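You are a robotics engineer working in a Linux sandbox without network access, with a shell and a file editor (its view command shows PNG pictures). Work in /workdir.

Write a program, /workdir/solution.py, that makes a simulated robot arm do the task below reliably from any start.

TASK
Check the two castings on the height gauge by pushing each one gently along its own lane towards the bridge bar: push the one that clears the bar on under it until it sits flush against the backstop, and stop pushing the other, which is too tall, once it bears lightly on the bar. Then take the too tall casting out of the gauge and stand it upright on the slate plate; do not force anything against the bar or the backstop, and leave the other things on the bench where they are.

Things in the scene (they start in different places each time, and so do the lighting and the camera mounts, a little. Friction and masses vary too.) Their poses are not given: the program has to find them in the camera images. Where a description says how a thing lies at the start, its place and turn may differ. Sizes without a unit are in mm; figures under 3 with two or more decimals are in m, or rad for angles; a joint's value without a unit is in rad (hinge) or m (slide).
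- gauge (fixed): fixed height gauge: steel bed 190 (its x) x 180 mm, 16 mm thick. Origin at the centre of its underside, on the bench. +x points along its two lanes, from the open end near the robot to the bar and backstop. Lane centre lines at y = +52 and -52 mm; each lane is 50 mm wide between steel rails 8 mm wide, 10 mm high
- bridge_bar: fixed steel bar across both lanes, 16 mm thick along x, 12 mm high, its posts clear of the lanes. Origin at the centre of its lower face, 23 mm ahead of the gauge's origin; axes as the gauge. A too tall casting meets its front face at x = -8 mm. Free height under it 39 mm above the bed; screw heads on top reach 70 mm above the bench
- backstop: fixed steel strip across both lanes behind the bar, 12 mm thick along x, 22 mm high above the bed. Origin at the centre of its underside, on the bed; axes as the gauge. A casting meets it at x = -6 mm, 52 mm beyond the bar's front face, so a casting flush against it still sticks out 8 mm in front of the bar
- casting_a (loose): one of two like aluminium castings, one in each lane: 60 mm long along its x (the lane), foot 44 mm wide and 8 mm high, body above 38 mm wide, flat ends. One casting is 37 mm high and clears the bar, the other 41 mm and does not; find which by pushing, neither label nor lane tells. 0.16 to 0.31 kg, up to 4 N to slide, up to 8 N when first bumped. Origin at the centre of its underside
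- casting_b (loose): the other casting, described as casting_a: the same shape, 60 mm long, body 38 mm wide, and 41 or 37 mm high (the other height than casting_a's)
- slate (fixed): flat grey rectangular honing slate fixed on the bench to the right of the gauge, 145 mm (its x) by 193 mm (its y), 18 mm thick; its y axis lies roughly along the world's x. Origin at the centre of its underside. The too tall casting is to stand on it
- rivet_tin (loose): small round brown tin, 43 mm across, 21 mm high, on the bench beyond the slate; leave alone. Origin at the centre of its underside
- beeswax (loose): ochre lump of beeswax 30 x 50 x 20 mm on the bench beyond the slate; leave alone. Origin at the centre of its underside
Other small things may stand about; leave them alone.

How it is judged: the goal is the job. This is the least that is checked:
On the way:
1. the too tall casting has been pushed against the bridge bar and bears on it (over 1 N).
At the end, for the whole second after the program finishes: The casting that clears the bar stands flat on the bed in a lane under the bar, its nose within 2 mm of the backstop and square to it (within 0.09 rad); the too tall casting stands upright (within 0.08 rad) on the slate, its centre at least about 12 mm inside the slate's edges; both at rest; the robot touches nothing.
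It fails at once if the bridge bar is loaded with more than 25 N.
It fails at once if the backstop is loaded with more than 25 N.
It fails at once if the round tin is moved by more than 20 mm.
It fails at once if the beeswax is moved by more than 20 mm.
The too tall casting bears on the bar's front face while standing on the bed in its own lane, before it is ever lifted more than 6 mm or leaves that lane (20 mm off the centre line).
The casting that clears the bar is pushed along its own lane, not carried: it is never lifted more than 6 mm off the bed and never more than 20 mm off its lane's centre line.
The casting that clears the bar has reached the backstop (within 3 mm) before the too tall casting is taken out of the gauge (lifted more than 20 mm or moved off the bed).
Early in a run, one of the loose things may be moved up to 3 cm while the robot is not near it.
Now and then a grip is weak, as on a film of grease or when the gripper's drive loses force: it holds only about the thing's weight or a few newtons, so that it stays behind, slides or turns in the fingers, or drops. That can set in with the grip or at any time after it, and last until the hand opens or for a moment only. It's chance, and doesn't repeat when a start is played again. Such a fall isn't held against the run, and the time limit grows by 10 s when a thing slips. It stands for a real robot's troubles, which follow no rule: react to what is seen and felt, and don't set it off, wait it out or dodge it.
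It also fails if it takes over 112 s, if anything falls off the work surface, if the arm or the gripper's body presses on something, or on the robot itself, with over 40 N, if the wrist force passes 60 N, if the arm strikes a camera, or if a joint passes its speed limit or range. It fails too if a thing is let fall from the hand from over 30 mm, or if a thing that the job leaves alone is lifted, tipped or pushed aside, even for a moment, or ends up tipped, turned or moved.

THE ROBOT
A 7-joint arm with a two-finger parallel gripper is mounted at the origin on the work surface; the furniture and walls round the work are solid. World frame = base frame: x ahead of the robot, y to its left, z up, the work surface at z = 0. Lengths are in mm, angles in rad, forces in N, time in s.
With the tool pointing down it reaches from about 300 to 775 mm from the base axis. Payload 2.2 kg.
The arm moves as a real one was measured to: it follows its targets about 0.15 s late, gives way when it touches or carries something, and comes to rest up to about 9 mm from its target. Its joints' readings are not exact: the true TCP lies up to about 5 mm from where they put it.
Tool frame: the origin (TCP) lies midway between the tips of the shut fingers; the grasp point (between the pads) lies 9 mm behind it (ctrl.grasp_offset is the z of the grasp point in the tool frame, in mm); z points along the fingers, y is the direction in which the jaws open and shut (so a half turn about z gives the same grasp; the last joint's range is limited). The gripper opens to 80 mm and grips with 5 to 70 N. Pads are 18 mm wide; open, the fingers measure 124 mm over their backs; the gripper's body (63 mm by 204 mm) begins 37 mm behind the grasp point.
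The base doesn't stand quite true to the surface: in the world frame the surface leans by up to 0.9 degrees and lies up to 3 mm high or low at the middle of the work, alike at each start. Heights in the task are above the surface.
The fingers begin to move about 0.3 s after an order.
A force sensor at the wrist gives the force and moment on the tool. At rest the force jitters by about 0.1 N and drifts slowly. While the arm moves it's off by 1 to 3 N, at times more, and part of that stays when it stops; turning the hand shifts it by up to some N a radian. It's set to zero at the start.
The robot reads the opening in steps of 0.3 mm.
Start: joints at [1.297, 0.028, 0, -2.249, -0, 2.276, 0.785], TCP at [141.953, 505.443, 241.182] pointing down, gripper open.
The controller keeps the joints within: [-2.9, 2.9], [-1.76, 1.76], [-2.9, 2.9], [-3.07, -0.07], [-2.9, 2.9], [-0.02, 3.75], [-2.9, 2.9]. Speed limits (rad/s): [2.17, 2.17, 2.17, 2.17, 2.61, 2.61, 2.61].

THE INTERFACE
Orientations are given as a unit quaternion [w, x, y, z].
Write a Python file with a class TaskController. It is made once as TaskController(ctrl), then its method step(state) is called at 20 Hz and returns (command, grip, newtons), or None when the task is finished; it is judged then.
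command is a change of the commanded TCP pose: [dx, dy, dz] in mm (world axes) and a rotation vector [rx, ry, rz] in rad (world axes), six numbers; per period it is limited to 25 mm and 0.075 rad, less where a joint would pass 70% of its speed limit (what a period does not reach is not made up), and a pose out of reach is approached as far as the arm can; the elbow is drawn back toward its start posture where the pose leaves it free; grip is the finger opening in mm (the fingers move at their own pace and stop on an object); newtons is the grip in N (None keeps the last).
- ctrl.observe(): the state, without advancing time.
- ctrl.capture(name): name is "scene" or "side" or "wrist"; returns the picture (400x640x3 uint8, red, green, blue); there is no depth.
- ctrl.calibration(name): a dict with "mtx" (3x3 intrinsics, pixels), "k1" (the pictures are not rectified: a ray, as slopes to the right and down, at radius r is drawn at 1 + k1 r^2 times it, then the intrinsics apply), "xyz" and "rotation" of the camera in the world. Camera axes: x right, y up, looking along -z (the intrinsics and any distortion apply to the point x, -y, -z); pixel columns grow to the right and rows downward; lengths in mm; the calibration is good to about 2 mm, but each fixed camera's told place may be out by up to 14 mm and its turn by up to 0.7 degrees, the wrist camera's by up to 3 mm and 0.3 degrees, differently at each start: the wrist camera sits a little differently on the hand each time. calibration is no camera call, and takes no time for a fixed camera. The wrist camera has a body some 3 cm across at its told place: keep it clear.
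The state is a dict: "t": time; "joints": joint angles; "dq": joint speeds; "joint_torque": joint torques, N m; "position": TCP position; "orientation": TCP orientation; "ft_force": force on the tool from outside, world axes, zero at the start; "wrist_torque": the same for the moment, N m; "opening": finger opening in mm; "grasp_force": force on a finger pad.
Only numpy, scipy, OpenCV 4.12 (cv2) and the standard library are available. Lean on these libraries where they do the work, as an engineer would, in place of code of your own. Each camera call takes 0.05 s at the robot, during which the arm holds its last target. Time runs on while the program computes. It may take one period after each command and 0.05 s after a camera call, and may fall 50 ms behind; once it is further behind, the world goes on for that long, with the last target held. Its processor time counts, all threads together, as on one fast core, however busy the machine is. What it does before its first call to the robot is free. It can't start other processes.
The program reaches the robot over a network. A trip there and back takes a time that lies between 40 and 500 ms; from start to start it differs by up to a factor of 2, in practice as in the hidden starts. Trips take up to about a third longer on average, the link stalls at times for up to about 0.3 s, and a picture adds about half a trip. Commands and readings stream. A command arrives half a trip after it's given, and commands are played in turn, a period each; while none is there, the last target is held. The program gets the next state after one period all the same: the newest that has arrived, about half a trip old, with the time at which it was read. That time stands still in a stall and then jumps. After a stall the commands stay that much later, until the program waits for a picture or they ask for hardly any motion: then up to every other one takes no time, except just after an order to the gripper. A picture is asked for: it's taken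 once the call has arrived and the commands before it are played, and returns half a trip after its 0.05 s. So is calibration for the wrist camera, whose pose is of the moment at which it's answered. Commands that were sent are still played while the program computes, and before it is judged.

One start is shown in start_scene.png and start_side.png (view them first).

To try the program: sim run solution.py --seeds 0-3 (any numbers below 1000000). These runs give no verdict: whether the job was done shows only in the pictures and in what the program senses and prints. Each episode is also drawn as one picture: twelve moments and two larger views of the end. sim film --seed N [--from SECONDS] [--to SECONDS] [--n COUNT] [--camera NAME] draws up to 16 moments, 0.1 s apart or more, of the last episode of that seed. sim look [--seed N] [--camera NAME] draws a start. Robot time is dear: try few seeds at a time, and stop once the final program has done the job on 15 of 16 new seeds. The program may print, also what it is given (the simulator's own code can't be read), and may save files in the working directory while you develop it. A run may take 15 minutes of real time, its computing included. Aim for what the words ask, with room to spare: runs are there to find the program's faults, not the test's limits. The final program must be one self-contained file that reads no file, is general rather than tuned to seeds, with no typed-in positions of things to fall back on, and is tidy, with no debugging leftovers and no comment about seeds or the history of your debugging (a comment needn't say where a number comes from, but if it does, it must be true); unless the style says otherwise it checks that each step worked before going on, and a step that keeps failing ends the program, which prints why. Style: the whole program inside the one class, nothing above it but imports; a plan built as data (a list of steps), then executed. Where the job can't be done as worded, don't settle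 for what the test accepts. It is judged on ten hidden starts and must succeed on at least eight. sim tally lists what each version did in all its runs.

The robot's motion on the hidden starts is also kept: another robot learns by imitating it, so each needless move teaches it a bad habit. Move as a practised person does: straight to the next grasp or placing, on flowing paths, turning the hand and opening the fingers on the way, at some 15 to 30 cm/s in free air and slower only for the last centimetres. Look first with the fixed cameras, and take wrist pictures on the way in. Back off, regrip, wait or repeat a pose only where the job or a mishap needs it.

View /workdir/start_scene.png

View /workdir/start_side.png

```bash
cd /workdir; ls -la; sim --help; sim run --help; sim look --help; sim film --help; nproc; python3 -c "import cv2,scipy;print(cv2.__version__,scipy.__version__)"
```

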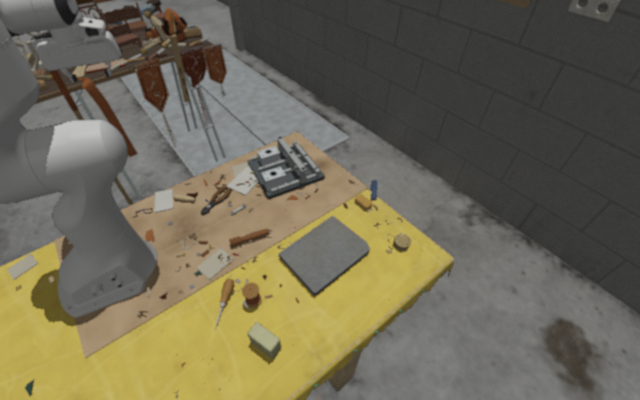

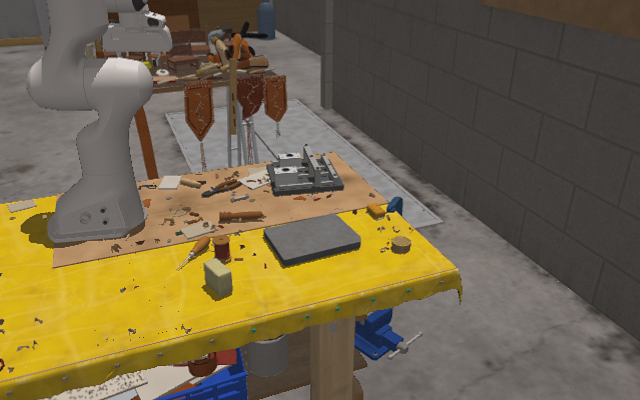

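```text
total 700
drwxr-xr-x  3 agent agent   4096 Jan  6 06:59 .
drwxr-xr-x 23 root  root    4096 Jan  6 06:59 ..
drwxr-xr-x  2 agent agent   4096 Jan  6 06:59 pics
-rw-r--r--  1 agent agent 331178 Jan  1  1970 start_scene.png
-rw-r--r--  1 agent agent 369835 Jan  1  1970 start_side.png
usage: sim [-h] {run,look,film,tally} ...

positional arguments:
  {run,look,film,tally}

options:
  -h, --help            show this help message and exit
usage: sim run [-h] [--seeds SEEDS] [--film] program

positional arguments:
  program

options:
  -h, --help     show this help message and exit
  --seeds SEEDS
  --film
usage: sim look [-h] [--seed SEED] [--camera CAMERA]

options:
  -h, --help       show this help message and exit
  --seed SEED
  --camera CAMERA
usage: sim film [-h] [--seed SEED] [--from START] [--to STOP] [--n N]
                [--camera CAMERA]

options:
  -h, --help       show this help message and exit
  --seed SEED
  --from START
  --to STOP
  --n N
  --camera CAMERA
4
4.12.0 1.16.1
```

```bash
cd /workdir; mkdir -p d; cat > probe.py <<'E'
import numpy as np, cv2, pickle, time
class TaskController:
    def __init__(s, ctrl):
        s.c=ctrl
    def step(s, st):
        out={'st':st}
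        for n in ('scene','side','wrist'):
            out[n]=(s.c.capture(n), s.c.calibration(n))
            print(n, out[n][1], s.c.observe()['t'])
        print(st, s.c.grasp_offset)
        pickle.dump(out,open('/workdir/d/p_%d.pkl'%(time.time()*1000),'wb'))
        return None
E
sim run probe.py --seeds 0-5; ls d pics
```

```text
seed 0: ran (2.25 s)
  peaks (forces smoothed over 0.04 s; joint_speed as a share of its limit): {'wrist_N': 0.04, 'joint_speed': 0.0}
  printed:
    scene {'mtx': array([[317.66232236,   0.        , 317.8381616 ],
           [  0.        , 317.66232236, 200.54349262],
           [  0.        ,   0.        ,   1.        ]]), 'k1': -0.04683656147656938, 'xyz': array([ 105.72860515, -624.04015323,  672.96433456]), 'rotation': array([ 0.86791152,  0.35209122, -0.11150518, -0.33215652])} 0.1917
    side {'mtx': array([[552.25228981,   0.        , 323.86293465],
           [  0.        , 552.25228981, 192.32742594],
           [  0.        ,   0.        ,   1.        ]]), 'k1': 0.00840825071181979, 'xyz': array([   34.37357258, -1259.424075  ,   639.23178967]), 'rotation': array([ 0.83012628,  0.52061073, -0.08831273, -0.179041  ])} 0.475
    wrist {'mtx': array([[375.2048187 ,   0.        , 319.91724276],
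           [  0.        , 375.2048187 , 203.03179018],
           [  0.        ,   0.        ,   1.        ]]), 'k1': -0.07311088111311272, 'xyz': array([149.17544726, 582.98298307, 333.69576529]), 'rotation': array([ 0.97429321, -0.17961171,  0.02511657, -0.13364703])} 0.8833
    {'t': 0.0, 'joints': array([ 1.29688730e+00,  2.67526182e-02,  1.25010060e-04, -2.25072304e+00,
           -2.64019653e-07,  2.27618583e+00,  7.85424751e-01]), 'dq': array([-0.00182124, -0.00111618, -0.0014908 , -0.00037989,  0.00089287,
            0.00275169,  0.00019402]), 'joint_torque': array([ -0.38019096, -29.2008702 ,  -0.33244763,  21.24351597,
             0.4803353 ,   2.38134836,   0.06969854]), 'position': array([141.74440336, 504.72349824, 240.77408506]), 'orientation': array([ 3.88279874e-04,  7.96995138e-01,  6.03985375e-01, -5.14931106e-04]), 'ft_force': array([0., 0., 0.]), 'wrist_torque': array([-0.00158626, -0.00102605, -0.00238598]), 'grasp_force': 0.0, 'opening': 80.58000000000001} -8.8
seed 1: ran (2.48 s)
  peaks (forces smoothed over 0.04 s; joint_speed as a share of its limit): {'wrist_N': 0.04, 'joint_speed': 0.0}
  printed:
    scene {'mtx': array([[317.66232236,   0.        , 317.8381616 ],
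           [  0.        , 317.66232236, 200.54349262],
           [  0.        ,   0.        ,   1.        ]]), 'k1': -0.04683656147656938, 'xyz': array([ 125.29598623, -603.31076106,  667.75500352]), 'rotation': array([ 0.86840791,  0.35393133, -0.12384288, -0.32444301])} 0.225
    side {'mtx': array([[552.25228981,   0.        , 323.86293465],
           [  0.        , 552.25228981, 192.32742594],
           [  0.        ,   0.        ,   1.        ]]), 'k1': 0.00840825071181979, 'xyz': array([   52.48388674, -1255.3007445 ,   663.17449287]), 'rotation': array([ 0.84137671,  0.50452296, -0.0889247 , -0.17214588])} 0.5583
    wrist {'mtx': array([[375.2048187 ,   0.        , 319.91724276],
           [  0.        , 375.2048187 , 203.03179018],
           [  0.        ,   0.        ,   1.        ]]), 'k1': -0.07311088111311272, 'xyz': array([149.17756843, 582.98224044, 333.69672495]), 'rotation': array([ 0.97429323, -0.17961166,  0.02511665, -0.13364698])} 1.0667
    {'t': 0.0, 'joints': array([ 1.29690313e+00,  2.67671265e-02,  1.02932310e-04, -2.25073879e+00,
            4.20804607e-06,  2.27622770e+00,  7.85393459e-01]), 'dq': array([-0.00155618, -0.00044304,  0.00196734,  0.00118815,  0.00112039,
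            0.00137586,  0.00071331]), 'joint_torque': array([ -0.37907146, -29.19254008,  -0.32844303,  21.25343205,
             0.48775566,   2.38454771,   0.06956812]), 'position': array([141.74752345, 504.72412704, 240.76332379]), 'orientation': array([ 3.83643530e-04,  7.96988452e-01,  6.03994204e-01, -5.11162656e-04]), 'ft_force': array([0., 0., 0.]), 'wrist_torque': array([ 0.00235451, -0.00538702,  0.0015938 ]), 'grasp_force': 0.0, 'opening': 80.58000000000001} -8.8
seed 2: ran (2.68 s)
  peaks (forces smoothed over 0.04 s; joint_speed as a share of its limit): {'wrist_N': 0.04, 'joint_speed': 0.0}
  printed:
    scene {'mtx': array([[317.66232236,   0.        , 317.8381616 ],
           [  0.        , 317.66232236, 200.54349262],
           [  0.        ,   0.        ,   1.        ]]), 'k1': -0.04683656147656938, 'xyz': array([  98.50908211, -617.89537282,  673.72567677]), 'rotation': array([ 0.87210074,  0.34833272, -0.12134918, -0.32152605])} 0.2667
    side {'mtx': array([[552.25228981,   0.        , 323.86293465],
           [  0.        , 552.25228981, 192.32742594],
           [  0.        ,   0.        ,   1.        ]]), 'k1': 0.00840825071181979, 'xyz': array([   59.73125187, -1255.41960865,   659.58420113]), 'rotation': array([ 0.82980926,  0.52400719, -0.09104294, -0.16895039])} 0.65
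    wrist {'mtx': array([[375.2048187 ,   0.        , 319.91724276],
           [  0.        , 375.2048187 , 203.03179018],
           [  0.        ,   0.        ,   1.        ]]), 'k1': -0.07311088111311272, 'xyz': array([149.18141637, 582.98123912, 333.69839099]), 'rotation': array([ 0.97429323, -0.17961166,  0.02511663, -0.13364692])} 1.2667
    {'t': 0.0, 'joints': array([ 1.29692444e+00,  2.67676684e-02,  1.13114175e-04, -2.25072451e+00,
           -1.30157127e-05,  2.27624040e+00,  7.85404010e-01]), 'dq': array([ 0.00112122,  0.00028015,  0.00109657, -0.00170131,  0.00089664,
            0.00045101,  0.00015302]), 'joint_torque': array([ -0.38034124, -29.20018618,  -0.34089306,  21.24342511,
             0.48261742,   2.38191372,   0.0606882 ]), 'position': array([141.73573507, 504.73630018, 240.77034254]), 'orientation': array([ 3.80782994e-04,  7.96978761e-01,  6.04007006e-01, -4.96742577e-04]), 'ft_force': array([0., 0., 0.]), 'wrist_torque': array([ 0.00059298,  0.00309359, -0.00168489]), 'grasp_force': 0.0, 'opening': 80.58000000000001} -8.8
seed 3: ran (2.23 s)
  peaks (forces smoothed over 0.04 s; joint_speed as a share of its limit): {'wrist_N': 0.04, 'joint_speed': 0.0}
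  printed:
    scene {'mtx': array([[317.66232236,   0.        , 317.8381616 ],
           [  0.        , 317.66232236, 200.54349262],
           [  0.        ,   0.        ,   1.        ]]), 'k1': -0.04683656147656938, 'xyz': array([ 110.72566235, -604.41977895,  678.43492074]), 'rotation': array([ 0.8795092 ,  0.3508686 , -0.12459429, -0.29636303])} 0.1917
    side {'mtx': array([[552.25228981,   0.        , 323.86293465],
           [  0.        , 552.25228981, 192.32742594],
           [  0.        ,   0.        ,   1.        ]]), 'k1': 0.00840825071181979, 'xyz': array([   34.04676186, -1254.30150962,   658.00490866]), 'rotation': array([ 0.83928773,  0.50923325, -0.10694988, -0.15760498])} 0.4583
    wrist {'mtx': array([[375.2048187 ,   0.        , 319.91724276],
           [  0.        , 375.2048187 , 203.03179018],
           [  0.        ,   0.        ,   1.        ]]), 'k1': -0.07311088111311272, 'xyz': array([149.17708017, 582.98178347, 333.69634163]), 'rotation': array([ 0.97429321, -0.17961171,  0.02511657, -0.13364703])} 0.8667
    {'t': 0.0, 'joints': array([ 1.29690909e+00,  2.67648199e-02,  9.73022571e-05, -2.25072631e+00,
            2.55149056e-05,  2.27621936e+00,  7.85409002e-01]), 'dq': array([ 1.75090284e-04,  6.37877481e-04, -3.47365271e-04, -1.27928556e-03,
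            1.84877008e-05, -1.10283732e-03, -8.33557490e-05]), 'joint_torque': array([ -0.37188399, -29.19662893,  -0.33654399,  21.23581761,
             0.48240086,   2.38674873,   0.07130665]), 'position': array([141.7460521 , 504.72812399, 240.7692104 ]), 'orientation': array([ 3.75299765e-04,  7.96997224e-01,  6.03982633e-01, -5.13440963e-04]), 'ft_force': array([0., 0., 0.]), 'wrist_torque': array([-0.00156703, -0.00217846, -0.00333124]), 'grasp_force': 0.0, 'opening': 80.58000000000001} -8.8
seed 4: ran (2.3 s)
  peaks (forces smoothed over 0.04 s; joint_speed as a share of its limit): {'wrist_N': 0.04, 'joint_speed': 0.0}
  printed:
    scene {'mtx': array([[317.66232236,   0.        , 317.8381616 ],
           [  0.        , 317.66232236, 200.54349262],
           [  0.        ,   0.        ,   1.        ]]), 'k1': -0.04683656147656938, 'xyz': array([ 116.59072471, -596.06283403,  696.69155187]), 'rotation': array([ 0.87615732,  0.33352812, -0.11854608, -0.32719134])} 0.2083
    side {'mtx': array([[552.25228981,   0.        , 323.86293465],
           [  0.        , 552.25228981, 192.32742594],
           [  0.        ,   0.        ,   1.        ]]), 'k1': 0.00840825071181979, 'xyz': array([   41.14221416, -1256.78606855,   664.10138781]), 'rotation': array([ 0.83601795,  0.51356023, -0.10209833, -0.1640299 ])} 0.475
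    wrist {'mtx': array([[375.2048187 ,   0.        , 319.91724276],
           [  0.        , 375.2048187 , 203.03179018],
           [  0.        ,   0.        ,   1.        ]]), 'k1': -0.07311088111311272, 'xyz': array([149.17745057, 582.98264312, 333.69665971]), 'rotation': array([ 0.97429322, -0.17961165,  0.02511659, -0.13364707])} 0.925
    {'t': 0.0, 'joints': array([ 1.29690686e+00,  2.67677930e-02,  1.08643768e-04, -2.25071362e+00,
            7.51038774e-06,  2.27621828e+00,  7.85374648e-01]), 'dq': array([-5.32738505e-04, -1.17041561e-03, -8.21797196e-04,  4.75866026e-05,
            7.13659914e-04, -3.63063806e-04, -8.80553296e-05]), 'joint_torque': array([ -0.37735183, -29.20692779,  -0.33958809,  21.24495276,
             0.47861138,   2.39288015,   0.05867023]), 'position': array([141.74458382, 504.73335754, 240.77305767]), 'orientation': array([ 3.78021900e-04,  7.96980571e-01,  6.04004612e-01, -5.05956449e-04]), 'ft_force': array([0., 0., 0.]), 'wrist_torque': array([ 0.0061875 , -0.00444412,  0.00664466]), 'grasp_force': 0.0, 'opening': 80.58000000000001} -8.8
seed 5: ran (2.53 s)
  peaks (forces smoothed over 0.04 s; joint_speed as a share of its limit): {'wrist_N': 0.04, 'joint_speed': 0.0}
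  printed:
    scene {'mtx': array([[317.66232236,   0.        , 317.8381616 ],
           [  0.        , 317.66232236, 200.54349262],
           [  0.        ,   0.        ,   1.        ]]), 'k1': -0.04683656147656938, 'xyz': array([ 116.4222656 , -591.32012302,  670.81719013]), 'rotation': array([ 0.86174527,  0.35849499, -0.12790933, -0.3354335 ])} 0.425
    side {'mtx': array([[552.25228981,   0.        , 323.86293465],
           [  0.        , 552.25228981, 192.32742594],
           [  0.        ,   0.        ,   1.        ]]), 'k1': 0.00840825071181979, 'xyz': array([   58.91513094, -1266.26411844,   653.39477668]), 'rotation': array([ 0.83306493,  0.52267186, -0.08247178, -0.16129274])} 0.6917
    wrist {'mtx': array([[375.2048187 ,   0.        , 319.91724276],
           [  0.        , 375.2048187 , 203.03179018],
           [  0.        ,   0.        ,   1.        ]]), 'k1': -0.07311088111311272, 'xyz': array([149.18003422, 582.98154437, 333.69768471]), 'rotation': array([ 0.97429322, -0.17961169,  0.0251167 , -0.13364698])} 1.1417
    {'t': 0.0, 'joints': array([ 1.29691028e+00,  2.67510067e-02,  1.04527364e-04, -2.25075045e+00,
            1.05177400e-05,  2.27619839e+00,  7.85369853e-01]), 'dq': array([-0.00089771, -0.00197222,  0.00056152, -0.00040815,  0.00081744,
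           -0.00228604, -0.00113895]), 'joint_torque': array([ -0.37387736, -29.20895103,  -0.3319534 ,  21.2319833 ,
             0.47710819,   2.37984494,   0.07309794]), 'position': array([141.7398248 , 504.71624031, 240.76415108]), 'orientation': array([ 3.89215283e-04,  7.96979913e-01,  6.04005459e-01, -5.22531358e-04]), 'ft_force': array([0., 0., 0.]), 'wrist_torque': array([-0.00052291,  0.00139968,  0.0022437 ]), 'grasp_force': 0.0, 'opening': 80.58000000000001} -8.8
6 run
d:
p_1799218812870.pkl
p_1799218813074.pkl
p_1799218813133.pkl
p_1799218813354.pkl
p_1799218816772.pkl
p_1799218816794.pkl

pics:
```

```bash
cd /workdir; cat > v.py <<'E'
import pickle,glob,cv2,numpy as np
fs=sorted(glob.glob('d/p_*.pkl'))
rows=[];w=[]
for f in fs:
    o=pickle.load(open(f,'rb'))
    a=cv2.resize(o['scene'][0][110:310,200:460],None,fx=2.5,fy=2.5,interpolation=cv2.INTER_CUBIC)
    b=cv2.resize(o['side'][0][110:310,200:460],None,fx=2.5,fy=2.5,interpolation=cv2.INTER_CUBIC)
    rows.append(np.vstack([a,b])); w.append(o['wrist'][0])
cv2.imwrite('a.png',np.hstack(rows[:3])[...,::-1]);cv2.imwrite('b.png',np.hstack(rows[3:])[...,::-1])
cv2.imwrite('c.png',np.hstack(w[:2])[...,::-1])
E
python3 v.py; ls pics
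```

View /workdir/a.png

View /workdir/b.png

View /workdir/c.png

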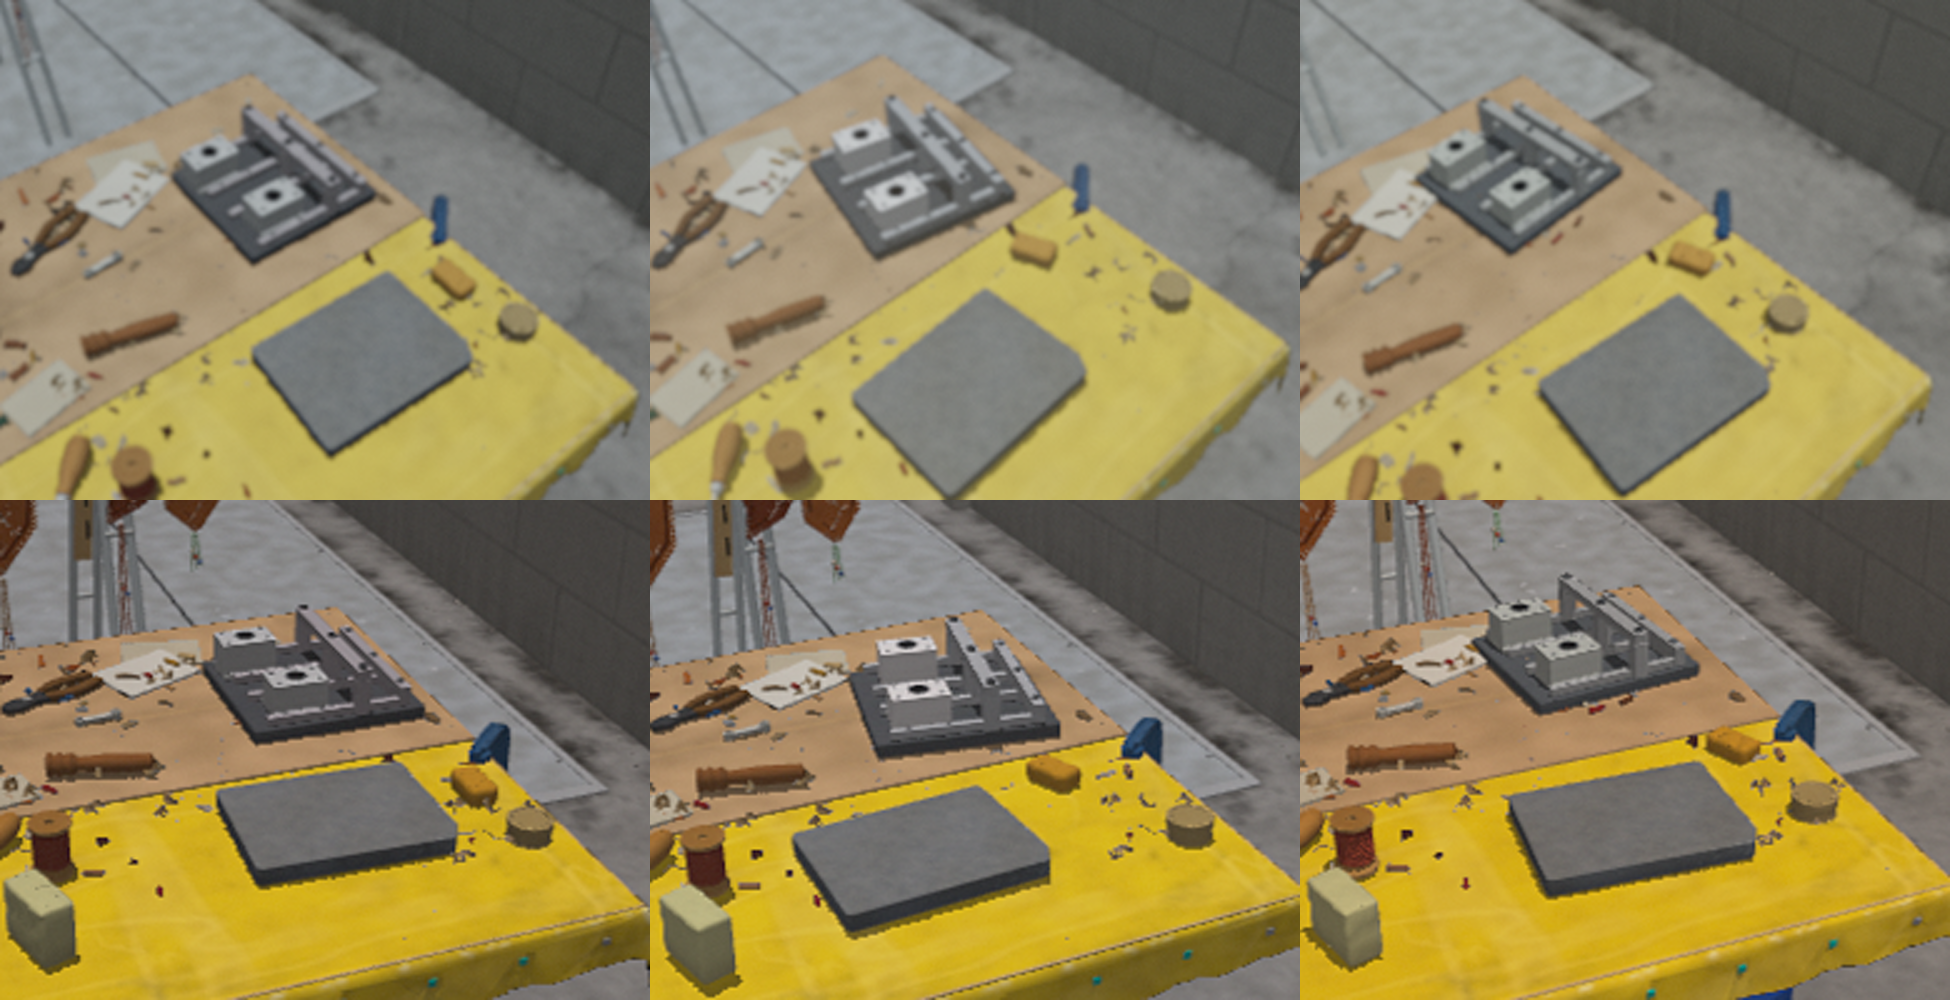

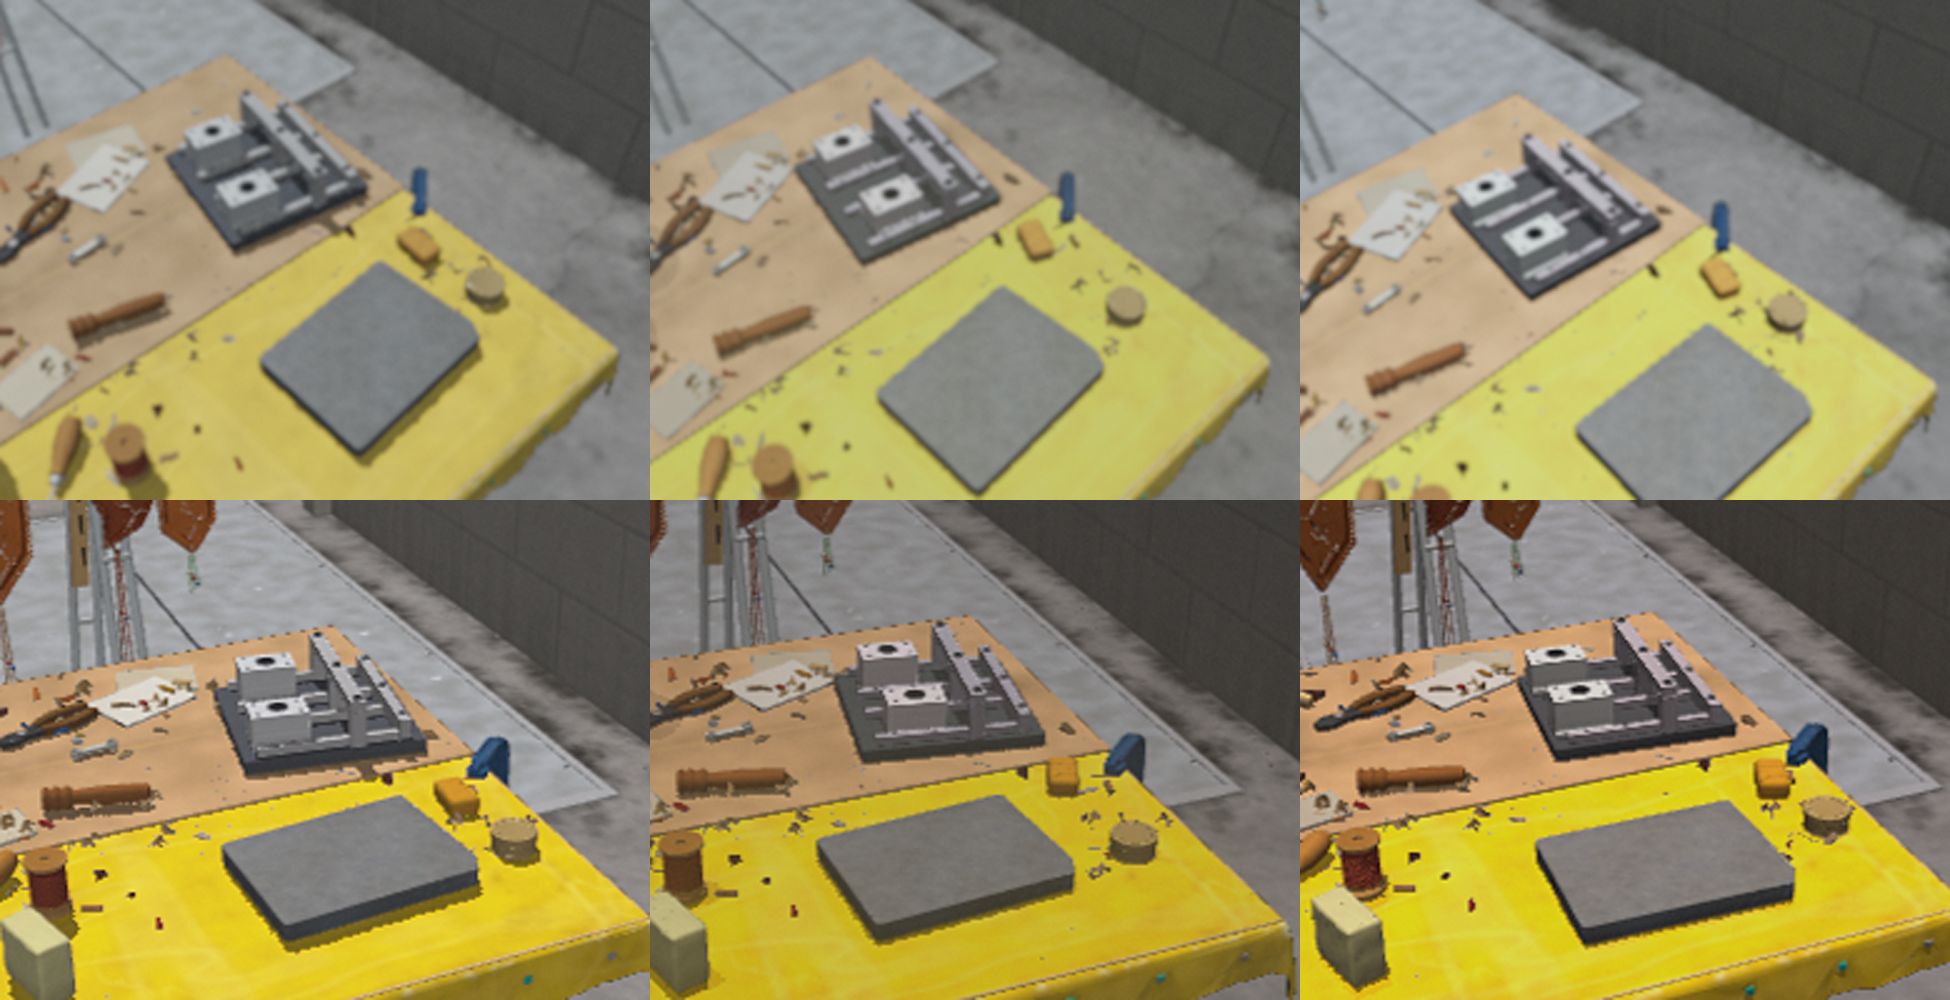

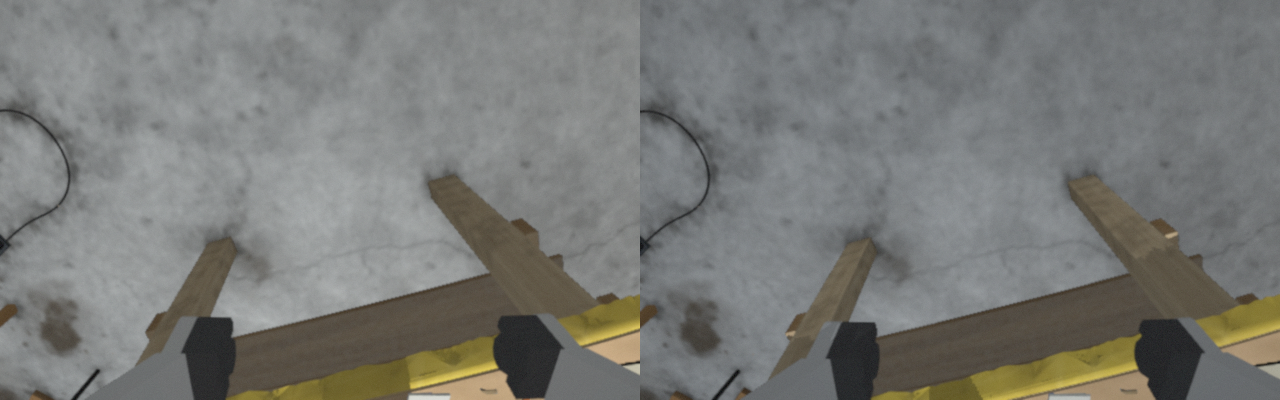

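```bash
cd /workdir; cat > u.py <<'E'
import pickle,glob,cv2,numpy as np
from scipy.spatial.transform import Rotation as R
def rot(q): return R.from_quat(q,scalar_first=True)
def proj(cal,P):
    p=(P-cal['xyz'])@rot(cal['rotation']).as_matrix()
    s=np.stack([p[...,0],-p[...,1]],-1)/-p[...,2:]
    s=s*(1+cal['k1']*(s**2).sum(-1,keepdims=True))
    K=cal['mtx'];return s*K[0,0]+K[:2,2]
def ortho(img,cal,z,x0,x1,y0,y1,res):
    X,Y=np.meshgrid(np.arange(x0,x1,res),np.arange(y1,y0,-res))
    uv=proj(cal,np.stack([X,Y,0*X+z],-1)).astype(np.float32)
    return cv2.remap(img,uv[...,0],uv[...,1],cv2.INTER_CUBIC)
E
cat > v.py <<'E'
from u import *
fs=sorted(glob.glob('d/p_*.pkl'))
rows=[]
for f in fs:
    o=pickle.load(open(f,'rb'))
    rows.append(np.vstack([ortho(*o['scene'],z,300,800,-400,200,1.5) for z in (18,55)]+[ortho(*o['side'],55,300,800,-400,200,1.5)]))
cv2.imwrite('a.png',np.hstack(rows)[...,::-1])
st=o['st'];c=o['wrist'][1];T=rot(st['orientation'])
print(T.as_matrix(),T.inv().apply(c['xyz']-st['position']),(T.inv()*rot(c['rotation'])).as_matrix())
E
python3 v.py
```

View /workdir/a.png

```text
[[ 2.70354266e-01  9.62760842e-01 -3.62717681e-04]
 [ 9.62760029e-01 -2.70354509e-01 -1.25161711e-03]
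 [-1.30307030e-03 -1.08300608e-05 -9.99999151e-01]] [ 77.24109982 -13.99724204 -93.03411161] [[ 9.45428029e-04  9.34681273e-01  3.55485618e-01]
 [ 9.99999129e-01 -1.21103542e-03  5.24648298e-04]
 [ 9.20884614e-04  3.55484812e-01 -9.34681604e-01]]
```

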